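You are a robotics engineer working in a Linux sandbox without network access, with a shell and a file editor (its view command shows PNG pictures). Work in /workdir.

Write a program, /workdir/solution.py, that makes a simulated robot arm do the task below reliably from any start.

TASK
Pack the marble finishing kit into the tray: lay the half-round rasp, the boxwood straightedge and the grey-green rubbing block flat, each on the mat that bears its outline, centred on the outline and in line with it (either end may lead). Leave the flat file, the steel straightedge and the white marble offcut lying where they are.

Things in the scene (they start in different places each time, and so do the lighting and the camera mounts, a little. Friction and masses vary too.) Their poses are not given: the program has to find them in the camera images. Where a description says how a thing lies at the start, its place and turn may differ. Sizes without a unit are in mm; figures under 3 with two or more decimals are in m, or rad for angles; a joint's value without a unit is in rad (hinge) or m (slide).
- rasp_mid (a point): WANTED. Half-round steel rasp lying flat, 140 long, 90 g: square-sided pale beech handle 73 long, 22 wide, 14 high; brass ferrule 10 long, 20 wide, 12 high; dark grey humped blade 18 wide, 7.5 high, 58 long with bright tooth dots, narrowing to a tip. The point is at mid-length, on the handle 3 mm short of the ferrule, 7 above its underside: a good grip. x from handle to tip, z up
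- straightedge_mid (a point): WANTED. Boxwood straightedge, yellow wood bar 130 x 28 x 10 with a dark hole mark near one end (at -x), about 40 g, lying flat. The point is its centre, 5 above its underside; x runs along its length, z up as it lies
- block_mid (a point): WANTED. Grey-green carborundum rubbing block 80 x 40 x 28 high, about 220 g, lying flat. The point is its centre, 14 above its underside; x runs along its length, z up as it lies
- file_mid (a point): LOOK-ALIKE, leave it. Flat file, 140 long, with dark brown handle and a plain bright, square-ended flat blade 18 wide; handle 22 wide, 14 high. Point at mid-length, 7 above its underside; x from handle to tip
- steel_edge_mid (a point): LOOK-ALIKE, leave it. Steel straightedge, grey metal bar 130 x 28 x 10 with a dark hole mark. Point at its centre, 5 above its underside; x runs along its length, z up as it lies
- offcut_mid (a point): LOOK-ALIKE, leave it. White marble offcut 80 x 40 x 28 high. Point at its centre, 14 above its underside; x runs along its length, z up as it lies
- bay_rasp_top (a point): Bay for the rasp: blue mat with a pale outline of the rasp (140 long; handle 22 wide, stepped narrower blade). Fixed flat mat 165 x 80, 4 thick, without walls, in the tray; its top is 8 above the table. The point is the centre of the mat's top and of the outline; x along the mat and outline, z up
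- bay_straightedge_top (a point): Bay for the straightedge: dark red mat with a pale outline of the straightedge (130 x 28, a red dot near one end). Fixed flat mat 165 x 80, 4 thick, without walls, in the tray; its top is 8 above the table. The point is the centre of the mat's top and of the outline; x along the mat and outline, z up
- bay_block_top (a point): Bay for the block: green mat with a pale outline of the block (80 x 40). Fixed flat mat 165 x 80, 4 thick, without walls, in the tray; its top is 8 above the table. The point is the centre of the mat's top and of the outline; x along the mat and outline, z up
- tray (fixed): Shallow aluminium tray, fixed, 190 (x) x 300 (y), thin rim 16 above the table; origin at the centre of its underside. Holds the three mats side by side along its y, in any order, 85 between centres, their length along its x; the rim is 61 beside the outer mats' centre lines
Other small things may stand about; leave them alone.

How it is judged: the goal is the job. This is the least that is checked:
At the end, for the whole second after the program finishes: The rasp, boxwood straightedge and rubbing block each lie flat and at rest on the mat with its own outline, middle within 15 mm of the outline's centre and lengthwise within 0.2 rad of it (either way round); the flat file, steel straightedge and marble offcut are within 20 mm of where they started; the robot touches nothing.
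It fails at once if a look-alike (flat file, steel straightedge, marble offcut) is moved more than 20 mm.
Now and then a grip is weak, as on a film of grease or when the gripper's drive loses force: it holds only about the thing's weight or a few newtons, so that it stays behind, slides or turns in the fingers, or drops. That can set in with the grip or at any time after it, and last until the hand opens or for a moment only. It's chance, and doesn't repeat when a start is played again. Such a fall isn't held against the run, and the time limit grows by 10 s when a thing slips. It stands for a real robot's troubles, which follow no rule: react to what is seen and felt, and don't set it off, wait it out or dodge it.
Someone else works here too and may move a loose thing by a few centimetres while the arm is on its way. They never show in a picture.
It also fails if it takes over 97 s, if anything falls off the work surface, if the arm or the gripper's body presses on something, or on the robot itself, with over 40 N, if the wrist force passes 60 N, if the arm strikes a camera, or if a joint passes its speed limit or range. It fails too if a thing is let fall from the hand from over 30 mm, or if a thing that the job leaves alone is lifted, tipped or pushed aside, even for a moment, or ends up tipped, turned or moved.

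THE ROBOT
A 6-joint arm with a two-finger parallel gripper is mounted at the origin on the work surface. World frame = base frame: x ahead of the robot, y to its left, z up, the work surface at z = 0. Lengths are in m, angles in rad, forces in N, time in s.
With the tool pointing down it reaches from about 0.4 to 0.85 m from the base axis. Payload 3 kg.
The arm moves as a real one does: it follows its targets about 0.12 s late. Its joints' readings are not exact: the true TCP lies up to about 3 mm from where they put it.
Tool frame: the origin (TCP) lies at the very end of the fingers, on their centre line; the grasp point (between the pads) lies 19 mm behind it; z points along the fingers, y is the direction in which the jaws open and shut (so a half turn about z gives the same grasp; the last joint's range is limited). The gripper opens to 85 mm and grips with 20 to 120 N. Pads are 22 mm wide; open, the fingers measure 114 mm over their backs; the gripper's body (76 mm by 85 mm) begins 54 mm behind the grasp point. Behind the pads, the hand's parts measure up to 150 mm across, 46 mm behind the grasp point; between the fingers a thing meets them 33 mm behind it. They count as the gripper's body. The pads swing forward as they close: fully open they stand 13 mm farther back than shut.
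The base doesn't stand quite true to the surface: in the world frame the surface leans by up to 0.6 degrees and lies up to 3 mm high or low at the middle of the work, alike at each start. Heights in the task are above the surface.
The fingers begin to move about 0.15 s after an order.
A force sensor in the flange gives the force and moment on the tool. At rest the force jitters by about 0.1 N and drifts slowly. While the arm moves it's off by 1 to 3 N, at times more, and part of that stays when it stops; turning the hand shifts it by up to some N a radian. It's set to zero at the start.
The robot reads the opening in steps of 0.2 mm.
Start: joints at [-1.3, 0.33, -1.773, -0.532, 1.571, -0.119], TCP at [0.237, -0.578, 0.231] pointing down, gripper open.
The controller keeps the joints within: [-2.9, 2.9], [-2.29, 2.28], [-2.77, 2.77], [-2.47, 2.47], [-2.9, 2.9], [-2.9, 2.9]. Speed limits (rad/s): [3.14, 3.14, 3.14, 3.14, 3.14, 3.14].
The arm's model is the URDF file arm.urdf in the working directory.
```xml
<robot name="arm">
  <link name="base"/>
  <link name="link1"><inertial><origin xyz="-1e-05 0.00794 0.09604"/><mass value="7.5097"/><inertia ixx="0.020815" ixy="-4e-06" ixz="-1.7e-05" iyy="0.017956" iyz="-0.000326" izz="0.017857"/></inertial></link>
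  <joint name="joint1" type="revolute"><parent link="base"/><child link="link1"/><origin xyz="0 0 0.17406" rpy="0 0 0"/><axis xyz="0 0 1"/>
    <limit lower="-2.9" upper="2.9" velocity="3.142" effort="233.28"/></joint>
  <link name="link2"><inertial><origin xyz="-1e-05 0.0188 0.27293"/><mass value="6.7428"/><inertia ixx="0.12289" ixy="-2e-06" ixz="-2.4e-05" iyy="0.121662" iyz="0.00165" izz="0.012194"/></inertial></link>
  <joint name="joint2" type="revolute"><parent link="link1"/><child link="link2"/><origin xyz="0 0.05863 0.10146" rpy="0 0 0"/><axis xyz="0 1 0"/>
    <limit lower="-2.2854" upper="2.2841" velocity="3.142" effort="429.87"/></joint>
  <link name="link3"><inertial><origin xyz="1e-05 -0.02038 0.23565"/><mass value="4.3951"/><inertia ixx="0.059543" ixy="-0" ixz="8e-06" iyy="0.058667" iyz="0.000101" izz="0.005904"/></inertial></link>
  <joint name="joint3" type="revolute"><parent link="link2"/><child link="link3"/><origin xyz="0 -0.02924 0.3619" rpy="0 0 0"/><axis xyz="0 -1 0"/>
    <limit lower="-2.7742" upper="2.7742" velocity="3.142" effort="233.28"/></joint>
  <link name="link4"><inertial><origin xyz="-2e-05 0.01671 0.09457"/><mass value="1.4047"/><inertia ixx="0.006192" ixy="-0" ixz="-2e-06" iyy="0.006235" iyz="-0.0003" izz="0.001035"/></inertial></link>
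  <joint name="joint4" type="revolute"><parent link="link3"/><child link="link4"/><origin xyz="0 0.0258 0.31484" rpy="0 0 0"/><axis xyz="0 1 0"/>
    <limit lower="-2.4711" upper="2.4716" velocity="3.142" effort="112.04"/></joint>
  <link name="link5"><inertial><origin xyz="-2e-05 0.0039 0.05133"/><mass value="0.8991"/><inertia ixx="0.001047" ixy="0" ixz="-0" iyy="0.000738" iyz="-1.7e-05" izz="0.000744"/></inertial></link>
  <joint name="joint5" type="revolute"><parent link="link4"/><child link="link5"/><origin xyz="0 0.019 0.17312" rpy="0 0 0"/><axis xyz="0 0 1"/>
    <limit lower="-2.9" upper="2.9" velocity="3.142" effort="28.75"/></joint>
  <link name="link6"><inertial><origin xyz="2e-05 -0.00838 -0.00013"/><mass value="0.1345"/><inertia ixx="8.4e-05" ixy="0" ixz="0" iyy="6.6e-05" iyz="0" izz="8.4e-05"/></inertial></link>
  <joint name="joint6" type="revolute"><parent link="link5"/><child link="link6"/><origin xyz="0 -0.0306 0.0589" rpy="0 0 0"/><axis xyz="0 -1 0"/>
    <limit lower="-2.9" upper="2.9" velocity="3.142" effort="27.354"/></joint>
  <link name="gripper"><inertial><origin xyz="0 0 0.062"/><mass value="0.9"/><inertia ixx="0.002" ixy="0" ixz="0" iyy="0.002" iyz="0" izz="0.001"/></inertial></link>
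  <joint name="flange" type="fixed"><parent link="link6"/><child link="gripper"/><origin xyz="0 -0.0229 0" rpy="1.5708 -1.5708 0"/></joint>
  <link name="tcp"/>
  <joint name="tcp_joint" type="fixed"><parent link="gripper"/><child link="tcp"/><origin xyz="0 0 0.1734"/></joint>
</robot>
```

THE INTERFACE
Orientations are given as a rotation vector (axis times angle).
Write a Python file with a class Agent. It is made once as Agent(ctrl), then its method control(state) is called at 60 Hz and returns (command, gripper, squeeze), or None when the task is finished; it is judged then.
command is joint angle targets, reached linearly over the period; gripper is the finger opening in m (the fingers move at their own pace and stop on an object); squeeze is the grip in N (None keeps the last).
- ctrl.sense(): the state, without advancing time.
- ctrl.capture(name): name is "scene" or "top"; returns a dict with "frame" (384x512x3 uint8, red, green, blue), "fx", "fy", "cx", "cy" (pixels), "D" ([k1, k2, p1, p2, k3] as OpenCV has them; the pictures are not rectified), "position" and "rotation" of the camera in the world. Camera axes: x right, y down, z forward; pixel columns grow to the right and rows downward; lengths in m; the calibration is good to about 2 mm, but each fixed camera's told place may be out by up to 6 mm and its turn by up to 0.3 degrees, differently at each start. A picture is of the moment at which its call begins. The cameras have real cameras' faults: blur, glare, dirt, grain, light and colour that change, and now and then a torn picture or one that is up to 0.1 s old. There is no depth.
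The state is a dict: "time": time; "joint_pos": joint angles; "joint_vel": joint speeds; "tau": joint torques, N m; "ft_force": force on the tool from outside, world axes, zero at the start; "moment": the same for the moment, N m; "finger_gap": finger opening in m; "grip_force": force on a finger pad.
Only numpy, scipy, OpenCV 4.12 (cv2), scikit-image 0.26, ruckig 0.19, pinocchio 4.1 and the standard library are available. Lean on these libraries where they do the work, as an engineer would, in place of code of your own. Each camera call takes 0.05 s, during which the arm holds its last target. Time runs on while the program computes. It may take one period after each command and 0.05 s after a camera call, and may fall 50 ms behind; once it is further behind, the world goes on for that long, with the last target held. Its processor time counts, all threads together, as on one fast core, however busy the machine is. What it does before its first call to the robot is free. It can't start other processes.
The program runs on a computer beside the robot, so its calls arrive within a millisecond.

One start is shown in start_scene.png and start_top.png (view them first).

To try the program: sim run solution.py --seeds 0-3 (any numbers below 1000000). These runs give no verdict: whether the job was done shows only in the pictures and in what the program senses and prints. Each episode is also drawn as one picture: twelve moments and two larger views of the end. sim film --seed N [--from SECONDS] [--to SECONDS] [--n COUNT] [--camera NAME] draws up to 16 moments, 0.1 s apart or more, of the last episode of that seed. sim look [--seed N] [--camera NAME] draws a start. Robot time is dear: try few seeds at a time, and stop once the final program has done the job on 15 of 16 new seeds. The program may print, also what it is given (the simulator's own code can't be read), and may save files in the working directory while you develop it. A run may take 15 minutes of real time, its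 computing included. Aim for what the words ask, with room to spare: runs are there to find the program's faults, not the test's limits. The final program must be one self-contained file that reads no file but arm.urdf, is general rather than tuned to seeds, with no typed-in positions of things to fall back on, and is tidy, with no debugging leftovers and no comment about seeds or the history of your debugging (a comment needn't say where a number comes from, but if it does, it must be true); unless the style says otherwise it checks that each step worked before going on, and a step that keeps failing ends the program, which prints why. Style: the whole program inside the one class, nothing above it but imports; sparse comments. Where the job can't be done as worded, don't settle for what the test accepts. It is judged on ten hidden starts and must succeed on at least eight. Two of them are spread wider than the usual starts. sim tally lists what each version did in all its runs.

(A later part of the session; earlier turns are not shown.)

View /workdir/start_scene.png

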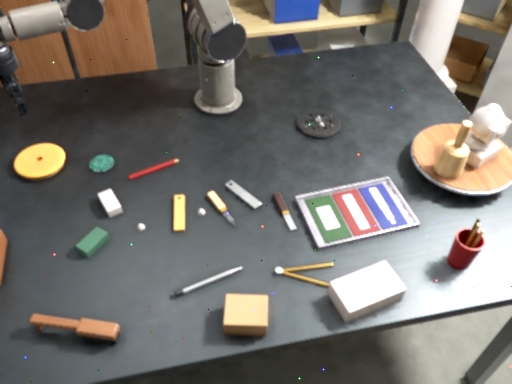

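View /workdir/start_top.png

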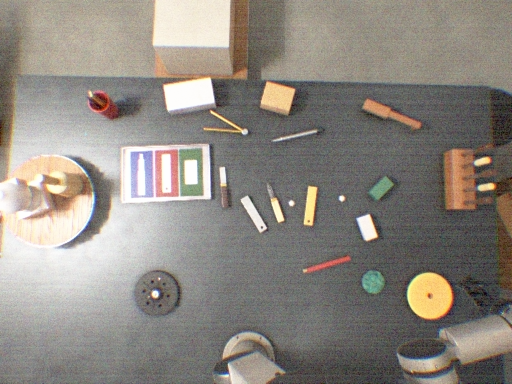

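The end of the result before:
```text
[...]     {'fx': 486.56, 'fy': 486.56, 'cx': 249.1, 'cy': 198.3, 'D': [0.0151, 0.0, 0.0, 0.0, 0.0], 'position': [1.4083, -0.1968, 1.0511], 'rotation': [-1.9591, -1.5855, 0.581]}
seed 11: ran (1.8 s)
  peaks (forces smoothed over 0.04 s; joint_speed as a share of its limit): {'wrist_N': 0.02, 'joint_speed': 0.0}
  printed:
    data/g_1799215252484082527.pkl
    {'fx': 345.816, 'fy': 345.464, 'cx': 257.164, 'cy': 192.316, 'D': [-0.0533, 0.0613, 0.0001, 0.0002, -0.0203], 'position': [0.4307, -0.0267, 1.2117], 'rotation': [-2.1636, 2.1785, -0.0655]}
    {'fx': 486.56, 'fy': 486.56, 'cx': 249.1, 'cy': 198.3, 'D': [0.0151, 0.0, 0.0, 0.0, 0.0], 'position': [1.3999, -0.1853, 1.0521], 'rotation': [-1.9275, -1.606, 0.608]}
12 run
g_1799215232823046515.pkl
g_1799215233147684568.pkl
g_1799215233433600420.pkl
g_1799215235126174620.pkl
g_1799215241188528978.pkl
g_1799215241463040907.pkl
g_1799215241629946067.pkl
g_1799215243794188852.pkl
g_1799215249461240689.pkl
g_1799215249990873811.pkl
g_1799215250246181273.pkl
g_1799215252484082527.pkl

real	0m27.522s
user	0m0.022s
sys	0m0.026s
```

```bash
cd /workdir/data; i=0; for f in 235126174620 233433600420 233147684568 232823046515 241188528978 241629946067 241463040907 243794188852 249461240689 249990873811 250246181273 252484082527; do mv g_1799215$f.pkl s$i.pkl; i=$((i+1)); done; cd ..
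cat > viz.py <<'E'
import numpy as np, cv2, pickle
from scipy.spatial.transform import Rotation as Ro
def proj(c,P):
    R=Ro.from_rotvec(c['rotation']).as_matrix(); p=(P-c['position'])@R
    x=p[...,0]/p[...,2]; y=p[...,1]/p[...,2]; k1,k2,p1,p2,k3=c['D']; r=x*x+y*y
    f=1+r*(k1+r*(k2+r*k3))
    return np.stack([c['fx']*(x*f+2*p1*x*y+p2*(r+2*x*x))+c['cx'],c['fy']*(y*f+p1*(r+2*y*y)+2*p2*x*y)+c['cy']],-1)
def ortho(c,img,z=0.01,res=0.002,xr=(0.28,0.9),yr=(-0.55,0.55)):
    X,Y=np.meshgrid(np.arange(*xr,res),np.arange(*yr,res),indexing='ij')
    m=proj(c,np.stack([X,Y,X*0+z],-1)).astype(np.float32)
    return cv2.remap(img,m,None,cv2.INTER_CUBIC)
if __name__=='__main__':
  for k in range(3):
    rows=[]
    for s in range(4*k,4*k+4):
        d=pickle.load(open(f'data/s{s}.pkl','rb'))
        rows.append(np.hstack([ortho(d[n][0],np.median([c['frame'] for c in d[n]],0).astype(np.uint8),res=0.0016) for n in ('top','scene')]))
    cv2.imwrite(f'pics/o{k}.png',np.vstack(rows)[...,::-1])
E
python3 viz.py; ls data
```

View /workdir/pics/o0.png

View /workdir/pics/o1.png

View /workdir/pics/o2.png

```text
s0.pkl
s1.pkl
s10.pkl
s11.pkl
s2.pkl
s3.pkl
s4.pkl
s5.pkl
s6.pkl
s7.pkl
s8.pkl
s9.pkl
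```

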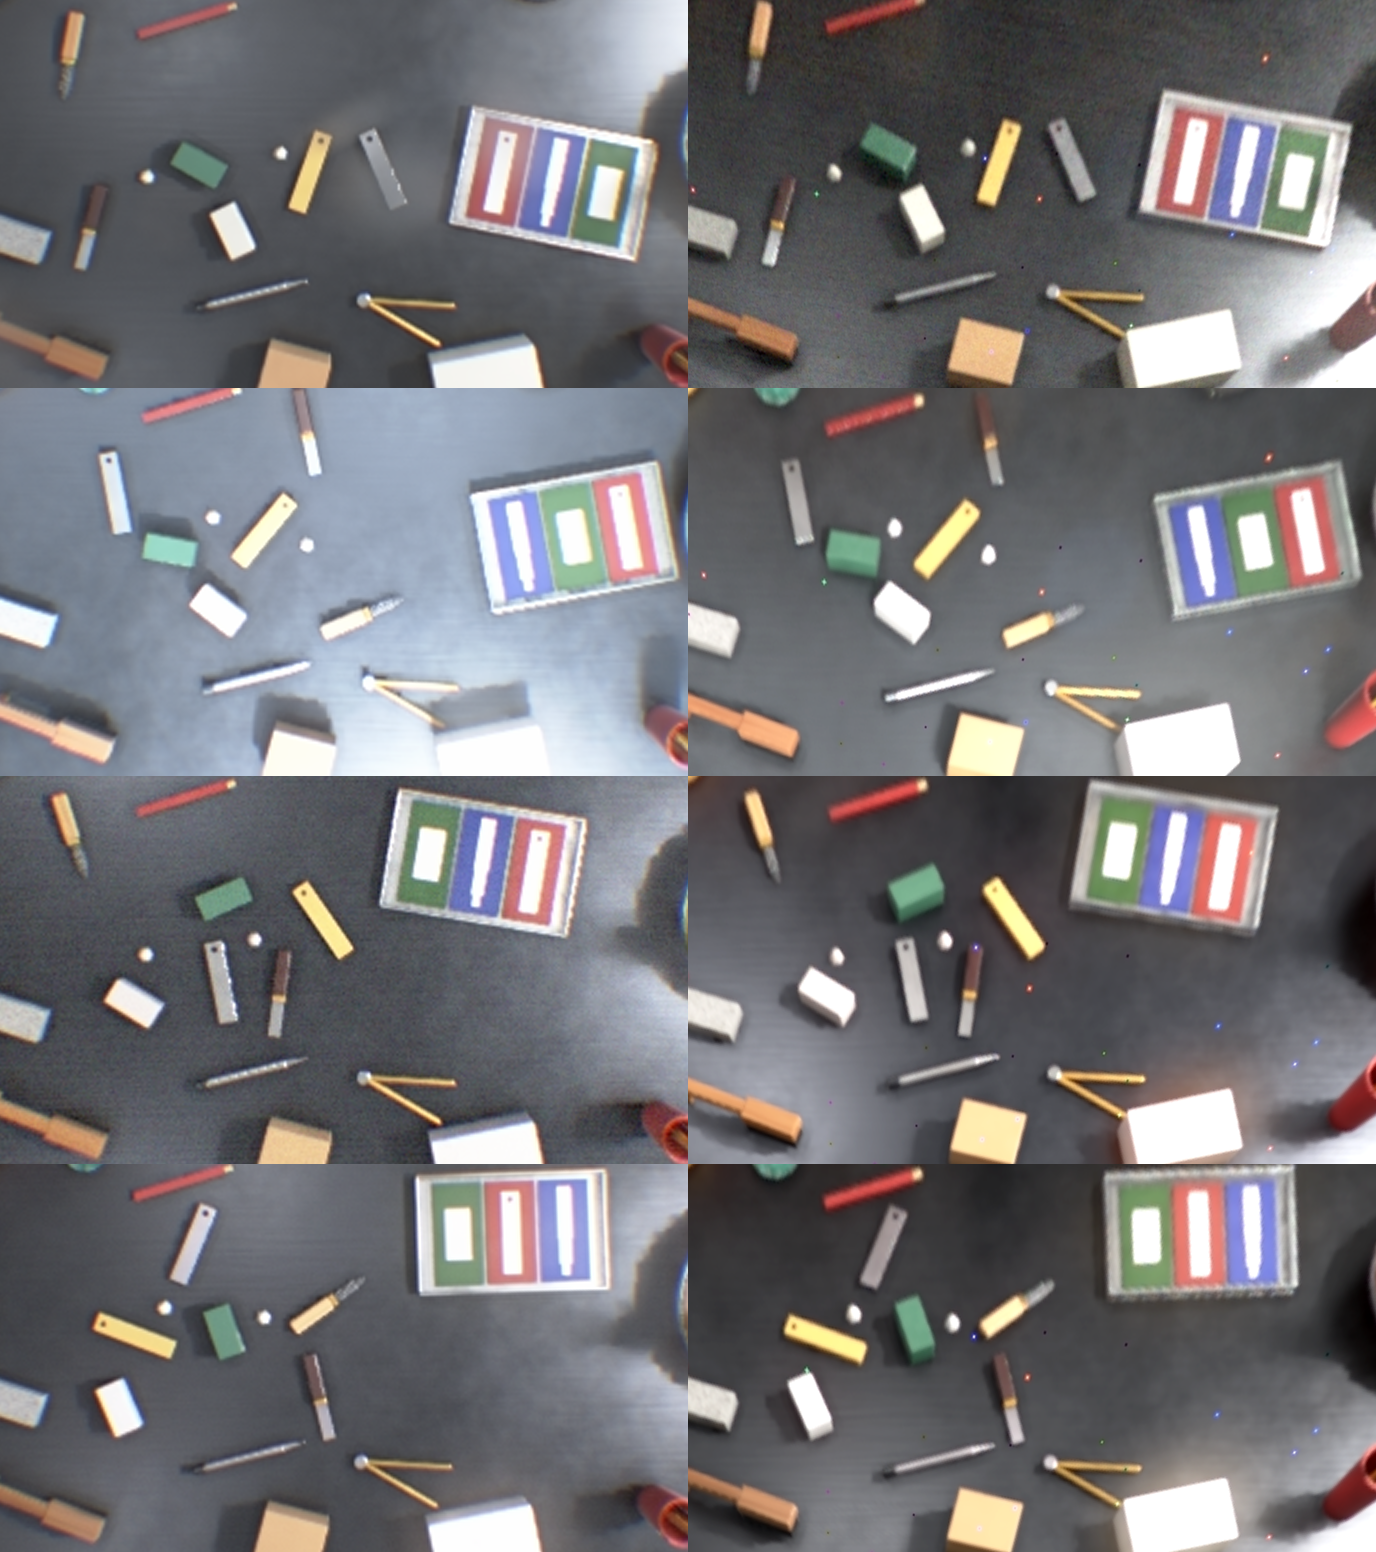

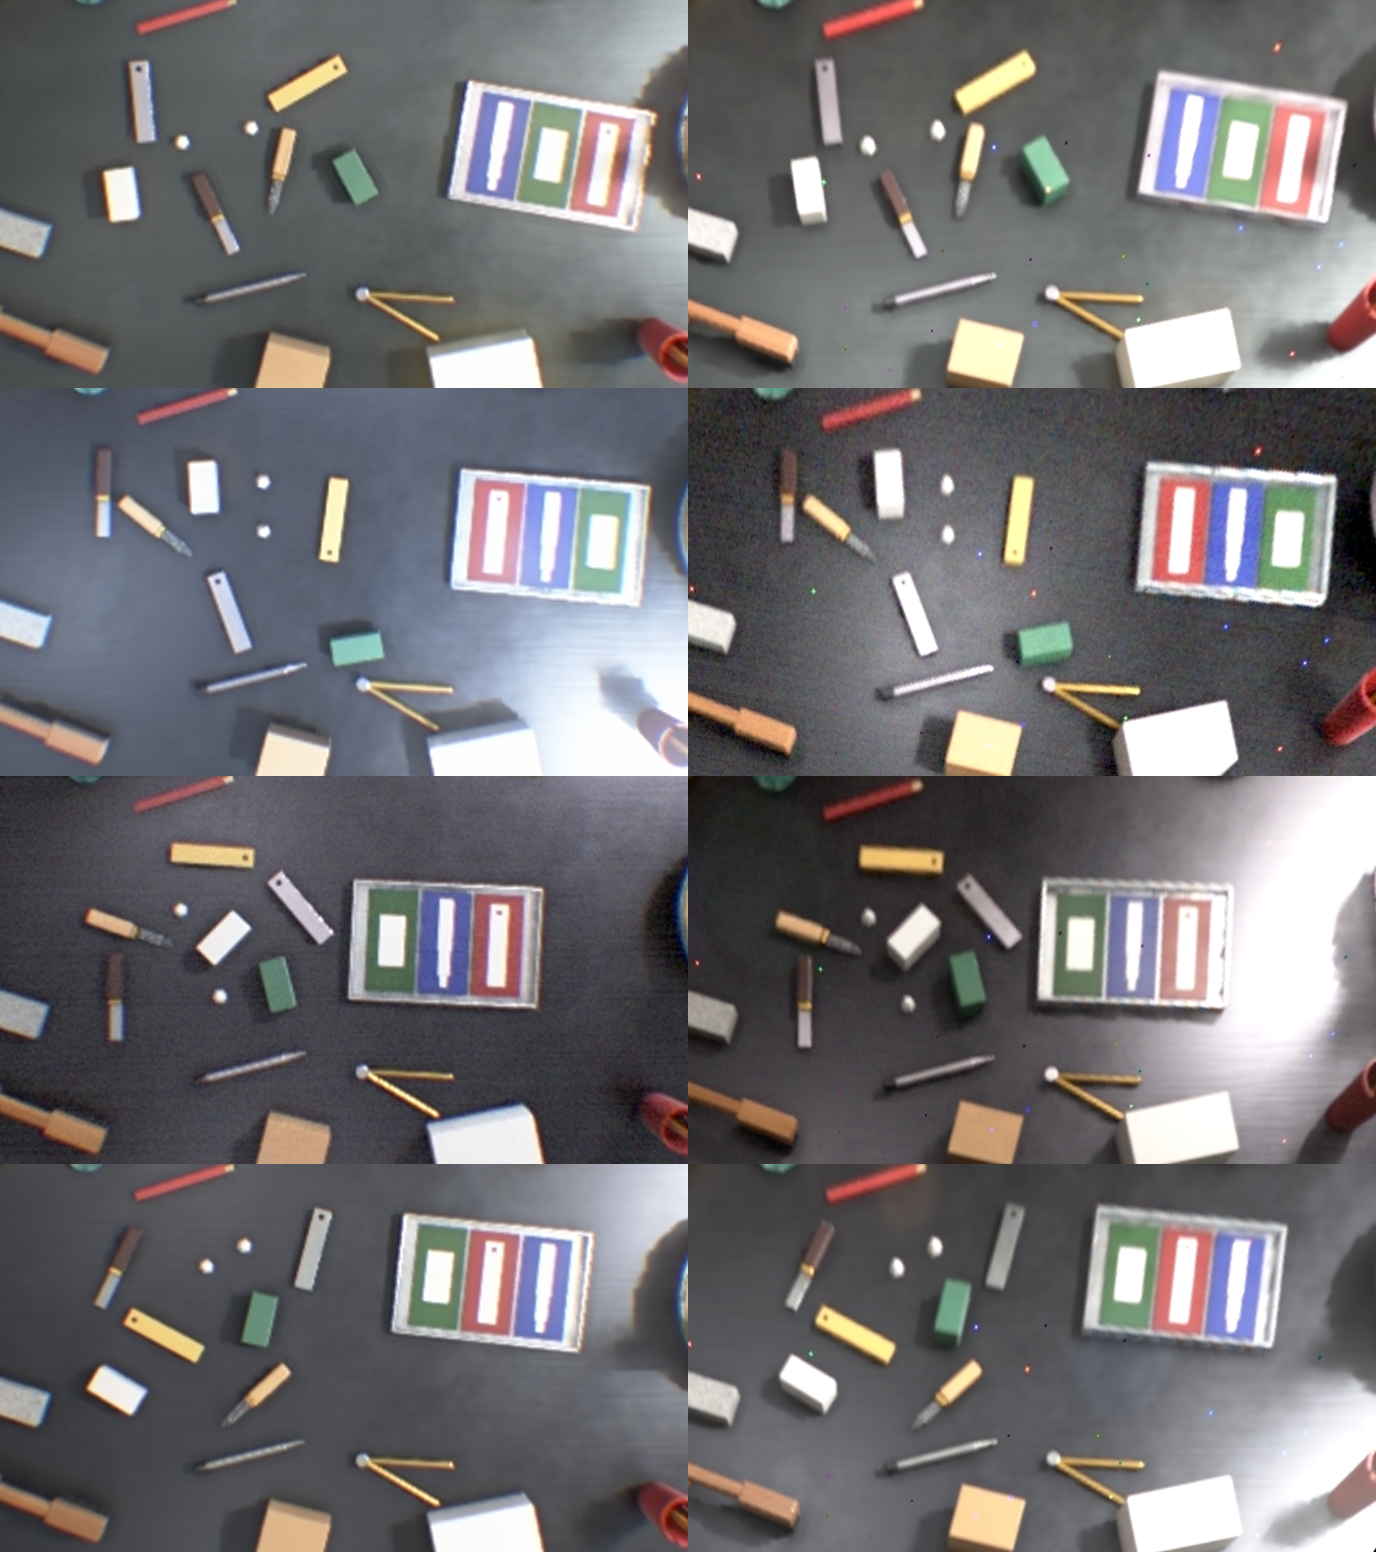

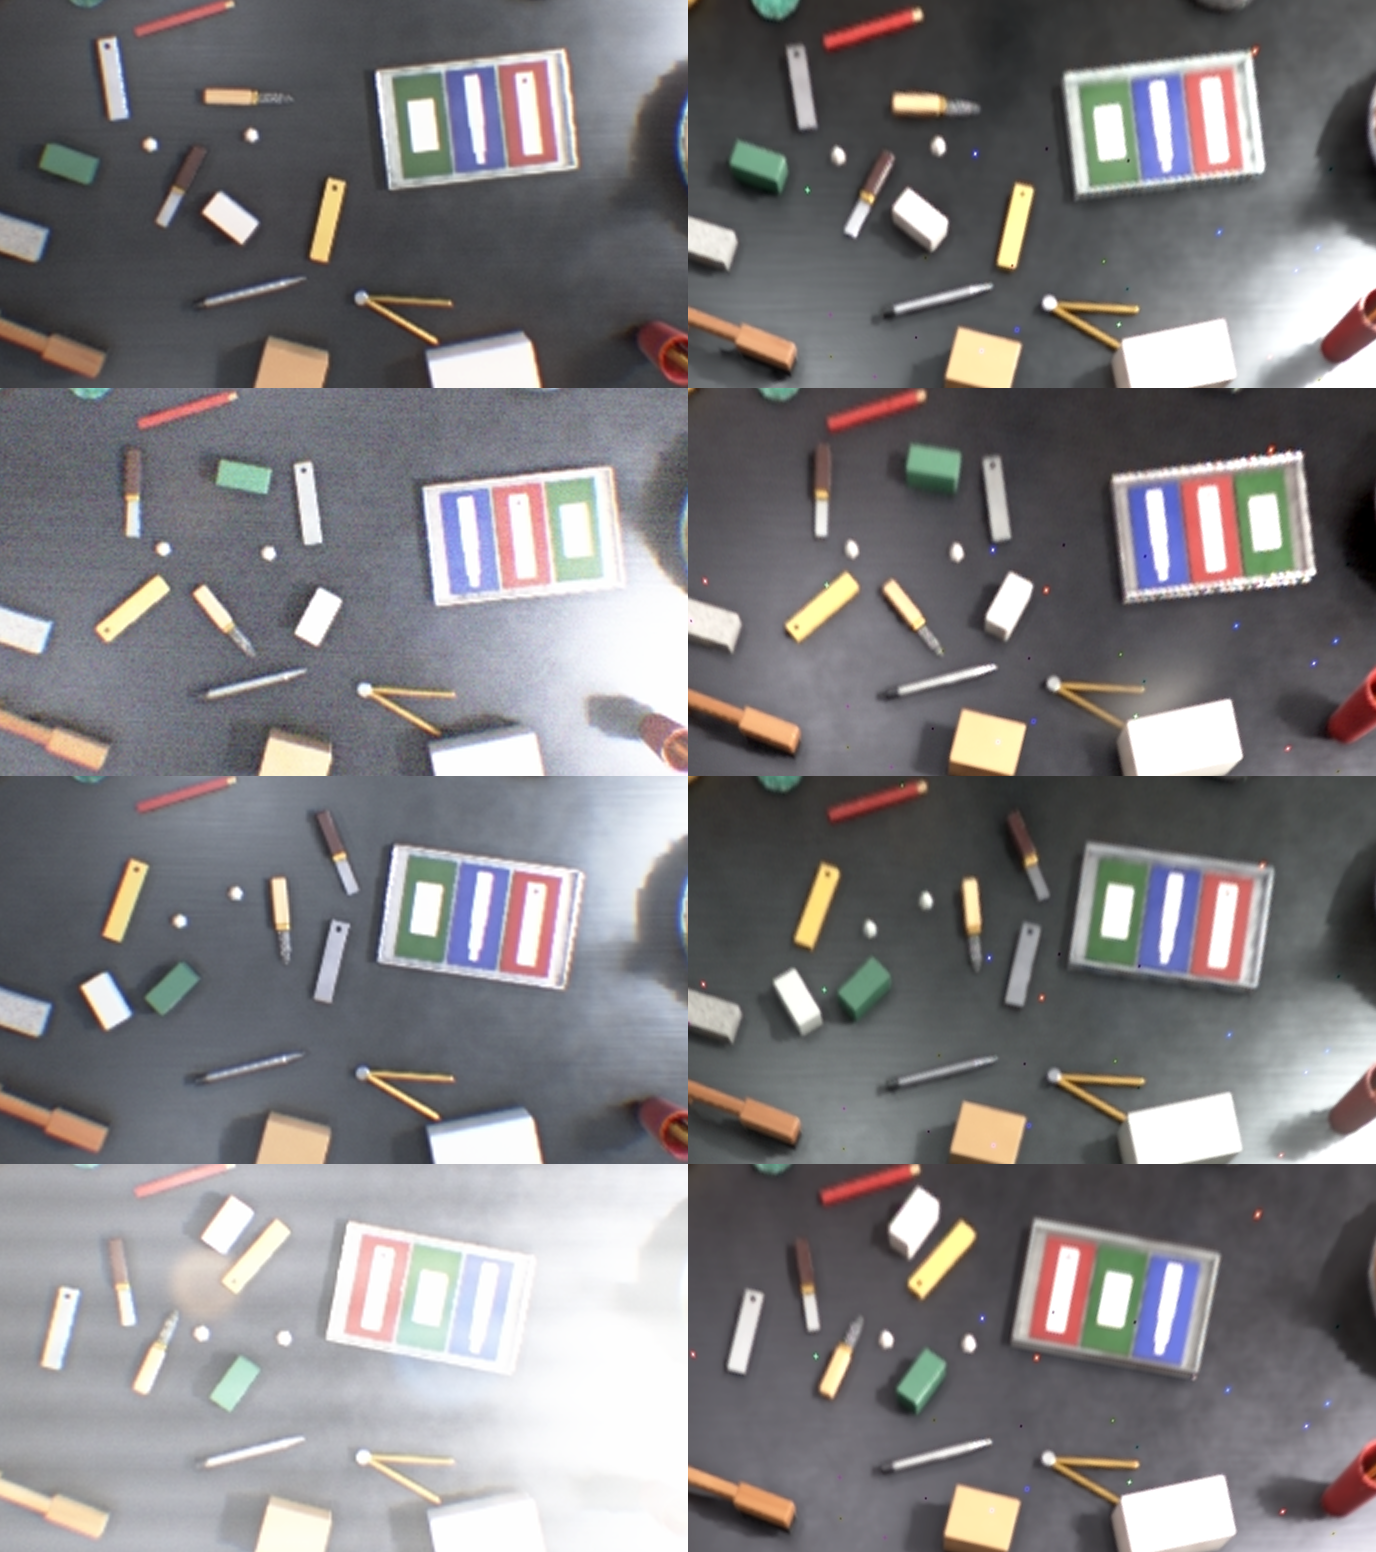

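```bash
cd /workdir; cat > v2.py <<'E'
from viz import *
rp=[(70,45),(355,620-388),(68,825-776),(322,1310-1164),(282,163),(150,520-388),(122,926-776),(261,1390-1164),(242,97),(220,614-388),(282,914-776),(153,1360-1164)]
tiles=[];rows=[]
for s in range(12):
    d=pickle.load(open(f'data/s{s}.pkl','rb'))
    x=.28+rp[s][1]*.0016;y=-.55+rp[s][0]*.0016
    r=[]
    for n in ('top','scene'):
        im=np.mean([c['frame'] for c in d[n]],0).astype(np.float32)
        tiles.append(ortho(d[n][0],im,res=.0008,xr=(x-.09,x+.09),yr=(y-.09,y+.09))[:224,:224])
        o=ortho(d[n][0],im,res=.003,xr=(.15,.95),yr=(-.8,.8))
        m=np.median(o.reshape(-1,3),0); print(s,n,m,[round(c['frame'].mean(),1) for c in d[n]], np.std([c['frame'] for c in d[n]],0).mean().round(1))
        R,G,B=o.transpose(2,0,1)
        r.append(np.dstack([(np.minimum(R,G)-B)*2,(np.minimum(G-R,2*(B-R))-np.maximum(B-G,0))*4,0*R]))
    if s in(0,1,5,6,9,11): rows.append(np.hstack(r))
cv2.imwrite('pics/a.png',np.vstack([np.hstack(tiles[i:i+6]) for i in range(0,24,6)])[...,::-1].clip(0,255).astype(np.uint8))
cv2.imwrite('pics/b.png',np.vstack(rows)[...,::-1].clip(0,255).astype(np.uint8))
E
python3 v2.py
```

View /workdir/pics/a.png

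View /workdir/pics/b.png

```text
0 top [90.34464 91.79662 95.36962] [np.float64(113.4), np.float64(113.4), np.float64(113.4), np.float64(113.4), np.float64(113.4)] 0.5
0 scene [72.83931 72.54461 72.14441] [np.float64(93.1), np.float64(99.6), np.float64(97.9), np.float64(95.6), np.float64(91.2)] 9.2
1 top [142.75519 150.24516 163.4306 ] [np.float64(168.9), np.float64(168.8), np.float64(168.9), np.float64(168.8), np.float64(168.8)] 0.5
1 scene [95.428024 95.49257  95.411896] [np.float64(121.7), np.float64(125.9), np.float64(120.4), np.float64(119.9), np.float64(121.3)] 3.1
2 top [94.26555 94.53709 98.4308 ] [np.float64(118.8), np.float64(117.7), np.float64(117.6), np.float64(119.0), np.float64(119.7)] 5.7
2 scene [79.03148  75.976944 79.15871 ] [np.float64(106.3), np.float64(106.1), np.float64(105.5), np.float64(107.7), np.float64(107.4)] 1.8
3 top [ 97.93573   97.851135 101.76692 ] [np.float64(112.5), np.float64(112.6), np.float64(112.4), np.float64(112.2), np.float64(112.3)] 1.4
3 scene [70.8215  67.62813 67.44688] [np.float64(96.2), np.float64(95.4), np.float64(96.5), np.float64(98.1), np.float64(98.1)] 2.0
4 top [ 99.328674 102.00285  100.09341 ] [np.float64(119.5), np.float64(117.6), np.float64(117.6), np.float64(120.0), np.float64(122.3)] 3.9
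4 scene [100.52711 100.85419  98.56651] [np.float64(126.4), np.float64(128.3), np.float64(128.0), np.float64(125.5), np.float64(124.3)] 4.8
5 top [ 98.148605 104.858635 119.90549 ] [np.float64(139.4), np.float64(139.4), np.float64(139.4), np.float64(139.4), np.float64(139.4)] 0.5
5 scene [73.56557 70.77075 72.51825] [np.float64(99.5), np.float64(97.9), np.float64(100.0), np.float64(101.5), np.float64(99.7)] 8.6
6 top [71.94219 69.16575 74.72292] [np.float64(99.7), np.float64(97.9), np.float64(98.1), np.float64(99.1), np.float64(100.8)] 5.5
6 scene [73.589096 67.586685 66.202095] [np.float64(88.5), np.float64(89.3), np.float64(88.4), np.float64(88.6), np.float64(88.5)] 2.5
7 top [84.0997  83.80014 87.33963] [np.float64(110.7), np.float64(110.7), np.float64(111.0), np.float64(111.1), np.float64(110.9)] 0.7
7 scene [88.67458  87.85028  89.657036] [np.float64(110.5), np.float64(111.4), np.float64(112.1), np.float64(110.4), np.float64(110.9)] 1.0
8 top [78.350945 78.544525 81.07669 ] [np.float64(104.4), np.float64(104.1), np.float64(102.0), np.float64(101.5), np.float64(102.7)] 4.9
8 scene [82.67198 82.24408 81.87797] [np.float64(107.8), np.float64(107.8), np.float64(107.8), np.float64(107.8), np.float64(107.3)] 0.3
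9 top [122.002106 122.395584 129.72064 ] [np.float64(153.0), np.float64(153.9), np.float64(153.2), np.float64(153.6), np.float64(153.8)] 7.2
9 scene [79.307724 75.24342  77.31047 ] [np.float64(102.0), np.float64(102.1), np.float64(101.3), np.float64(102.0), np.float64(102.0)] 1.6
10 top [107.36832 110.65545 116.48959] [np.float64(126.9), np.float64(126.9), np.float64(126.8), np.float64(127.0), np.float64(126.8)] 1.3
10 scene [75.67367 76.85699 75.40138] [np.float64(100.5), np.float64(100.1), np.float64(100.1), np.float64(100.2), np.float64(100.0)] 1.0
11 top [192.10396 190.60474 189.80444] [np.float64(206.6), np.float64(200.9), np.float64(201.6), np.float64(202.2), np.float64(201.9)] 15.0
11 scene [88.35234 83.91696 86.13275] [np.float64(108.3), np.float64(108.5), np.float64(107.3), np.float64(108.3), np.float64(107.5)] 0.5
```

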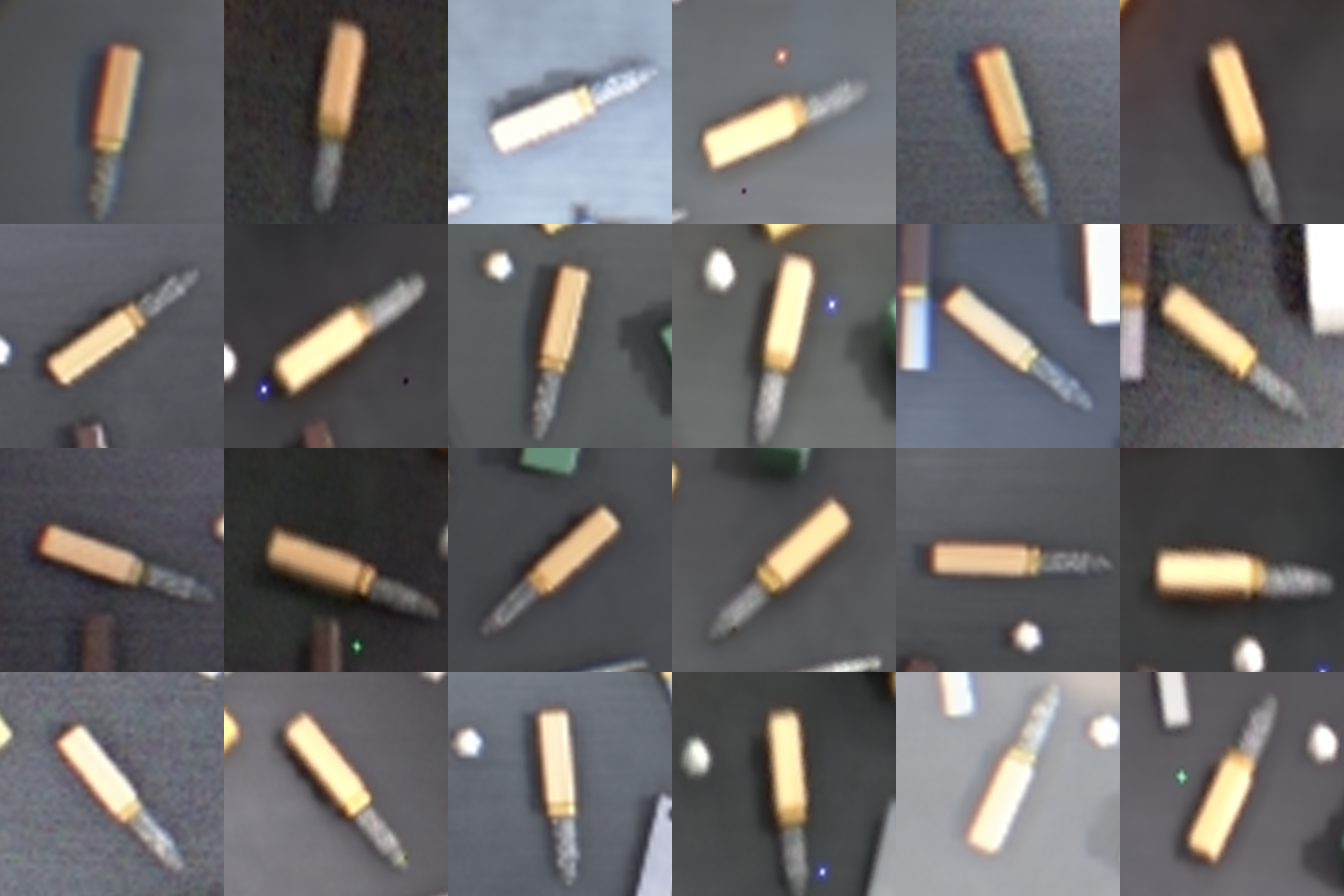

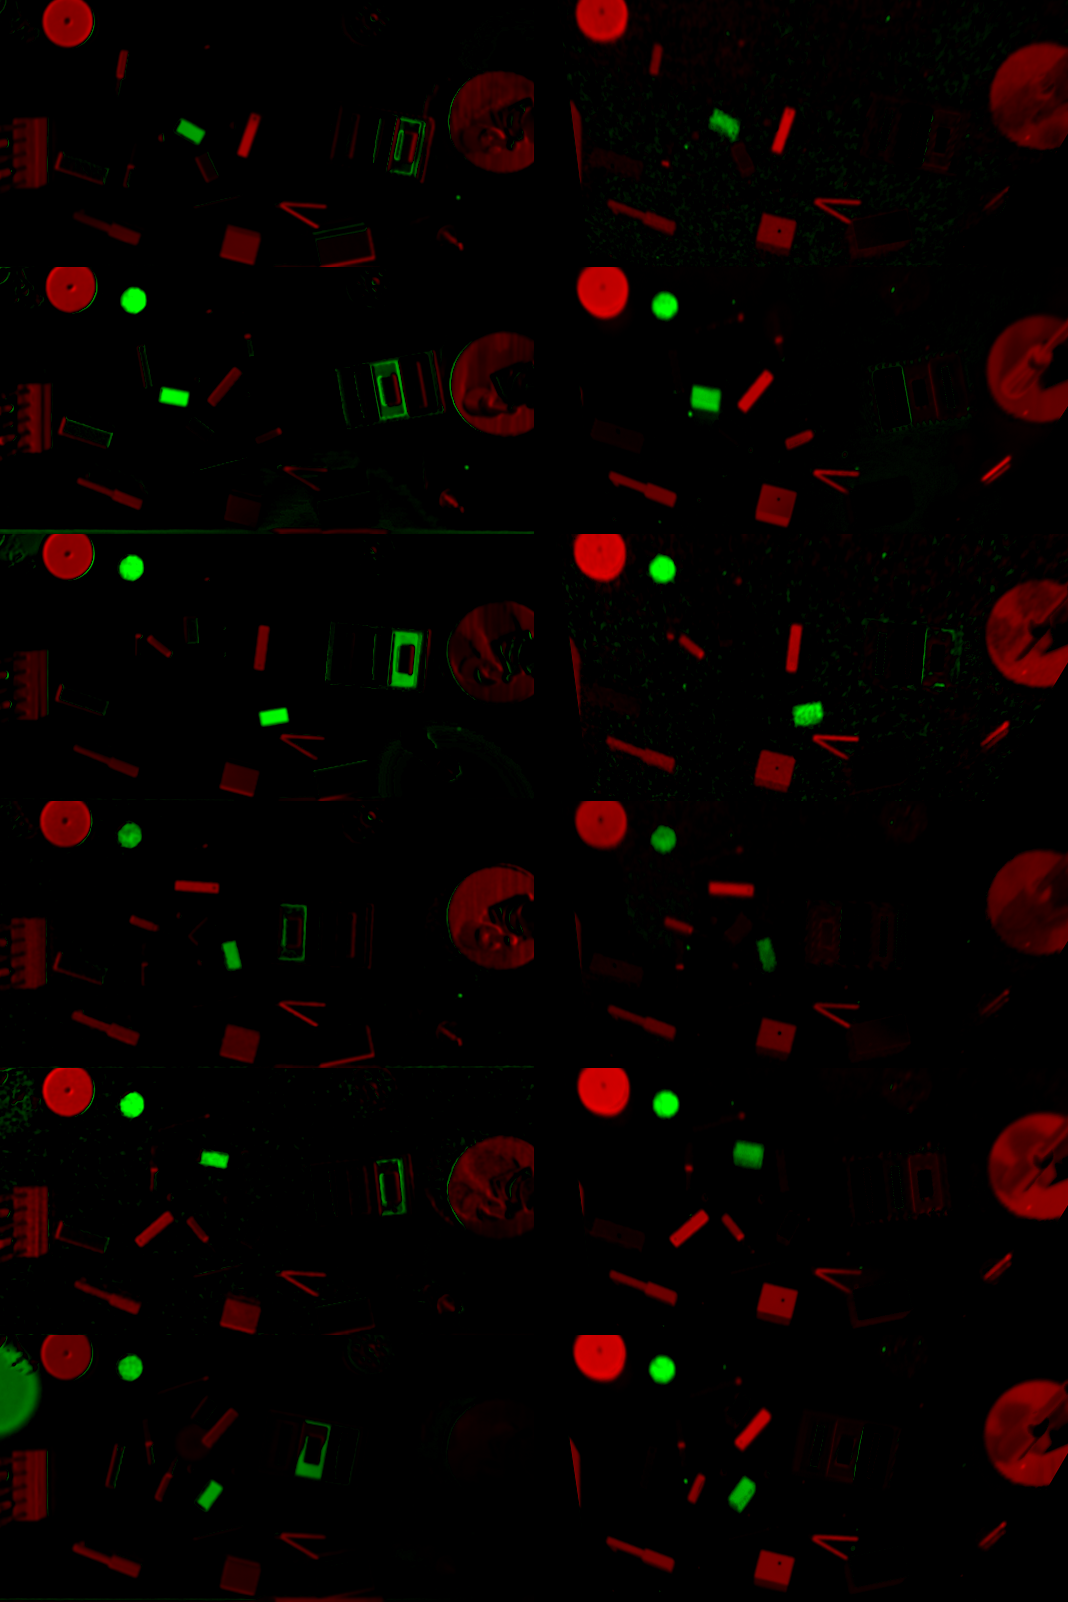

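```bash
cd /workdir; cat > probe.py <<'E'
import numpy as np, pinocchio as pin, ruckig, pickle
class Agent:
    def __init__(s, ctrl):
        s.c=ctrl; s.m=pin.buildModelFromUrdf('arm.urdf'); s.d=s.m.createData(); s.f=s.m.getFrameId('tcp')
        s.st=ctrl.sense(); s.q=np.array(s.st['joint_pos']); s.pose=s.fk(s.q); s.gap=.085; s.job=s.run(); s.log=[]; s.im=[]
        print(s.pose, s.d.oMf[s.f].rotation.round(3))
    def fk(s,q):
        pin.framesForwardKinematics(s.m,s.d,np.array(q)); T=s.d.oMf[s.f]
        return np.r_[T.translation,np.arctan2(T.rotation[1,0],T.rotation[0,0])]
    def ik(s,p,q):
        c,n=np.cos(p[3]),np.sin(p[3]); G=pin.SE3(np.array([[c,n,0],[n,-c,0],[0,0,-1.]]),np.array(p[:3]))
        for i in range(30):
            pin.framesForwardKinematics(s.m,s.d,q); e=pin.log6(s.d.oMf[s.f].actInv(G)).vector
            if abs(e).max()<1e-6: break
            J=pin.computeFrameJacobian(s.m,s.d,q,s.f); q=q+np.clip(np.linalg.solve(J.T@J+1e-6*np.eye(6),J.T@e),-.3,.3)
        return q
    def move(s,p,v=.4,until=None):
        pol=lambda p:[np.arctan2(p[1],p[0]),np.hypot(p[0],p[1]),p[2],p[3]]
        i=ruckig.InputParameter(4); i.current_position=pol(s.pose); i.target_position=pol(p)
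        i.max_velocity=[1,v,v,1.5]; i.max_acceleration=[2,1.2,1.2,4]; i.max_jerk=[12,8,8,25]; i.synchronization=ruckig.Synchronization.Phase
        t=ruckig.Trajectory(4); ruckig.Ruckig(4).calculate(i,t)
        for k in np.arange(1/60,t.duration+1/60,1/60):
            a,r,z,y=t.at_time(min(k,t.duration))[0]; s.pose=np.array([r*np.cos(a),r*np.sin(a),z,y]); s.q=s.ik(s.pose,s.q)
            yield
            if until and until(): return True
    def wait(s,t):
        for i in range(int(t*60)): yield
    def snap(s): s.im.append((s.fk(s.st['joint_pos']),s.st,s.c.capture('top'),s.c.capture('scene')))
    def run(s):
        y0=s.pose[3]; yaw=0 if abs(y0+1.18)<1.57 else np.pi
        s.gap=0
        for x,y in [(.47,-.42),(.70,-.33),(.40,-.1),(.69,.1),(.35,.33),(.75,.35)]:
            yield from s.move([x,y,.1,yaw]); yield from s.wait(.3); s.snap()
            yield from s.move([x,y,.012,yaw]); yield from s.wait(.4)
            f0=s.st['ft_force'][2]
            hit=yield from s.move([x,y,-.012,yaw],.01,lambda: s.st['ft_force'][2]-f0>3)
            print(hit,s.st['time'],s.fk(s.st['joint_pos']).round(4),s.pose[2].round(4),np.round(s.q,2))
            yield from s.move([x,y,.1,yaw])
        s.gap=.05; yield from s.wait(1); s.snap()
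        pickle.dump((s.log,s.im),open('data/probe.pkl','wb'))
    def control(s,st):
        s.st=st
        try: next(s.job)
        except StopIteration: return None
        s.log.append(np.r_[st['time'],s.pose,s.fk(st['joint_pos']),st['ft_force'],st['finger_gap'],st['grip_force']])
        return s.q,s.gap,30
E
sim run probe.py --seeds 6; python3 -c "
import pickle,numpy as np,cv2
np.set_printoptions(suppress=True,linewidth=200,precision=4)
L,im=pickle.load(open('data/probe.pkl','rb'));L=np.array(L)
i=np.argmax(L[:,11]>5);print(L[i-110:i+30:3][:,[0,1,5,2,6,3,7,9,10,11]]);print(L[:80:5,[0,12,13]])
cv2.imwrite('pics/a.png',np.vstack([np.hstack([im[i][k]['frame'] for i in (1,2,3)]) for k in (2,3)])[...,::-1])"
```

View /workdir/pics/a.png

```text
seed 6: ran (30.38 s)
  peaks (forces smoothed over 0.04 s; joint_speed as a share of its limit): {'wrist_N': 54.59, 'joint_speed': 0.56}
  printed:
    [ 0.2374242  -0.57788832  0.23072976 -1.18101092] [[ 0.38  -0.925 -0.   ]
     [-0.925 -0.38   0.001]
     [-0.001 -0.    -1.   ]]
    True 4.2833 [ 0.47   -0.42   -0.0008 -0.    ] -0.002 [-0.85  0.85 -1.89 -1.17  1.57 -0.85]
    True 8.7667 [ 6.986e-01 -3.293e-01 -6.000e-04 -1.100e-03] -0.0001 [-0.54  1.07 -1.3  -0.79  1.57 -0.54]
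    True 13.6667 [ 4.001e-01 -9.970e-02  1.200e-03 -2.000e-04] 0.0 [-0.43  0.79 -2.62 -1.84  1.57 -0.43]
    True 18.2 [0.6888 0.1    0.0019 0.    ] 0.0017 [ 0.04  0.93 -1.64 -0.99  1.57  0.04]
    True 22.7333 [ 3.501e-01  3.300e-01  3.900e-03 -1.000e-04] 0.0027 [ 0.6   0.73 -2.41 -1.57  1.57  0.6 ]
    True 27.2333 [0.7491 0.3497 0.0035 0.0008] 0.0035 [ 0.35  1.18 -1.   -0.62  1.57  0.35]
seed 6 drawn, picture: /workdir/pics/film_13_6.png
1 run
[[  2.45     0.47     0.4685  -0.42    -0.4182   0.012    0.0139  -5.7717  -0.9774  -0.4966]
 [  2.5      0.47     0.4683  -0.42    -0.4181   0.012    0.0116  -4.7483  -1.563   -0.1781]
 [  2.55     0.47     0.4683  -0.42    -0.418    0.012    0.0107  -4.9275  -1.0623   0.4373]
 [  2.6      0.47     0.4683  -0.42    -0.418    0.012    0.0104  -4.8565  -1.1442   0.302 ]
 [  2.65     0.47     0.4683  -0.42    -0.418    0.012    0.0104  -5.0191  -1.0651   0.4456]
 [  2.7      0.47     0.4684  -0.42    -0.4181   0.012    0.0104  -4.974   -0.4277   0.0867]
 [  2.75     0.47     0.4688  -0.42    -0.4186   0.012    0.0108  -5.2015  -1.4268   0.3311]
 [  2.8      0.47     0.4691  -0.42    -0.419    0.012    0.0112  -5.4794  -1.4383  -0.165 ]
 [  2.85     0.47     0.4693  -0.42    -0.4192   0.012    0.0114  -5.3684  -1.3391  -0.1837]
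 [  2.9      0.47     0.4695  -0.42    -0.4194   0.0117   0.0115  -5.4262  -1.3384   0.1018]
 [  2.95     0.47     0.4696  -0.42    -0.4195   0.0112   0.0116  -5.2359  -1.0573   0.0907]
 [  3.       0.47     0.4696  -0.42    -0.4196   0.0107   0.0114  -5.0531  -1.2028   0.0771]
 [  3.05     0.47     0.4698  -0.42    -0.4197   0.0102   0.0112  -5.0443  -0.9303   0.3675]
 [  3.1      0.47     0.4699  -0.42    -0.4199   0.0097   0.0109  -5.0749  -0.8718   0.2236]
 [  3.15     0.47     0.4699  -0.42    -0.4199   0.0092   0.0104  -5.2236  -0.9503   0.4393]
 [  3.2      0.47     0.4699  -0.42    -0.4199   0.0087   0.0099  -4.8335  -0.8197   0.4182]
 [  3.25     0.47     0.4699  -0.42    -0.4199   0.0082   0.0094  -4.8443  -0.7835   0.2937]
 [  3.3      0.47     0.4699  -0.42    -0.4199   0.0077   0.0089  -4.8353  -1.4964   0.1767]
 [  3.35     0.47     0.47    -0.42    -0.4199   0.0072   0.0084  -4.8577  -1.2918   0.0523]
 [  3.4      0.47     0.47    -0.42    -0.4199   0.0067   0.0079  -5.1611  -1.2061   0.1972]
 [  3.45     0.47     0.47    -0.42    -0.42     0.0062   0.0075  -5.0548  -1.4408   0.1393]
 [  3.5      0.47     0.47    -0.42    -0.42     0.0057   0.007   -4.8028  -1.3081   0.3631]
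 [  3.55     0.47     0.47    -0.42    -0.42     0.0052   0.0065  -4.7805  -1.6526   0.039 ]
 [  3.6      0.47     0.47    -0.42    -0.42     0.0047   0.006   -4.9857  -1.3835   0.3337]
 [  3.65     0.47     0.47    -0.42    -0.42     0.0042   0.0055  -5.224   -1.627   -0.2441]
 [  3.7      0.47     0.47    -0.42    -0.42     0.0037   0.005   -5.5833  -1.0262  -0.1775]
 [  3.75     0.47     0.47    -0.42    -0.42     0.0032   0.0045  -5.7013  -1.5179  -0.0114]
 [  3.8      0.47     0.47    -0.42    -0.42     0.0027   0.004   -5.7297  -1.1296   0.035 ]
 [  3.85     0.47     0.47    -0.42    -0.42     0.0022   0.0035  -5.7492  -1.2461  -0.6501]
 [  3.9      0.47     0.47    -0.42    -0.42     0.0017   0.003   -5.565   -0.9524  -0.2085]
 [  3.95     0.47     0.47    -0.42    -0.42     0.0012   0.0025  -5.4086  -0.6414  -0.6402]
 [  4.       0.47     0.47    -0.42    -0.42     0.0007   0.002   -5.6699  -0.6639  -0.2645]
 [  4.05     0.47     0.47    -0.42    -0.42     0.0002   0.0015  -5.3707  -0.7229  -0.092 ]
 [  4.1      0.47     0.47    -0.42    -0.42    -0.0003   0.001   -5.3882  -0.9117  -0.0429]
 [  4.15     0.47     0.47    -0.42    -0.42    -0.0008   0.0005  -5.1333  -1.0566  -0.0557]
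 [  4.2      0.47     0.47    -0.42    -0.42    -0.0013  -0.      -4.8582  -0.908    0.0458]
 [  4.25     0.47     0.47    -0.42    -0.42    -0.0018  -0.0005  -5.0704  -0.9505   0.0524]
 [  4.3      0.47     0.4701  -0.42    -0.4201  -0.0019  -0.0008 -14.4925   7.0664  15.4873]
 [  4.35     0.47     0.4702  -0.42    -0.4202  -0.0012  -0.0008 -24.099   15.5788  28.3009]
 [  4.4      0.47     0.4702  -0.42    -0.4202   0.0012  -0.0008 -25.7793  17.3305  29.4356]
 [  4.45     0.47     0.4702  -0.42    -0.4202   0.0062  -0.0008 -25.7507  17.2883  29.0714]
 [  4.5      0.47     0.4703  -0.42    -0.4203   0.0142  -0.0005  -4.4141  -2.0142  -1.2639]
 [  4.55     0.47     0.4707  -0.42    -0.4208   0.0249   0.0023  -6.0604  -0.6031  -0.9082]
 [  4.6      0.47     0.4712  -0.42    -0.4214   0.0375   0.0084  -6.4393  -1.6546  -1.1156]
 [  4.65     0.47     0.4721  -0.42    -0.4223   0.051    0.0179  -5.9059  -1.2874  -0.548 ]
 [  4.7      0.47     0.4729  -0.42    -0.4233   0.0643   0.0296  -5.8709  -1.5389  -0.1419]
 [  4.75     0.47     0.4732  -0.42    -0.4236   0.0765   0.0422  -6.1154  -1.6759   0.367 ]]
[[0.     0.0853 0.    ]
 [0.0833 0.0853 0.    ]
 [0.1667 0.0841 0.    ]
 [0.25   0.0733 0.    ]
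 [0.3333 0.0615 0.    ]
 [0.4167 0.0492 0.    ]
 [0.5    0.0362 0.    ]
 [0.5833 0.0229 0.    ]
 [0.6667 0.0096 0.    ]
 [0.75   0.0002 0.    ]
 [0.8333 0.     0.    ]
 [0.9167 0.     0.    ]
 [1.     0.     0.    ]
 [1.0833 0.     0.    ]
 [1.1667 0.     0.    ]
 [1.25   0.     0.    ]]
```

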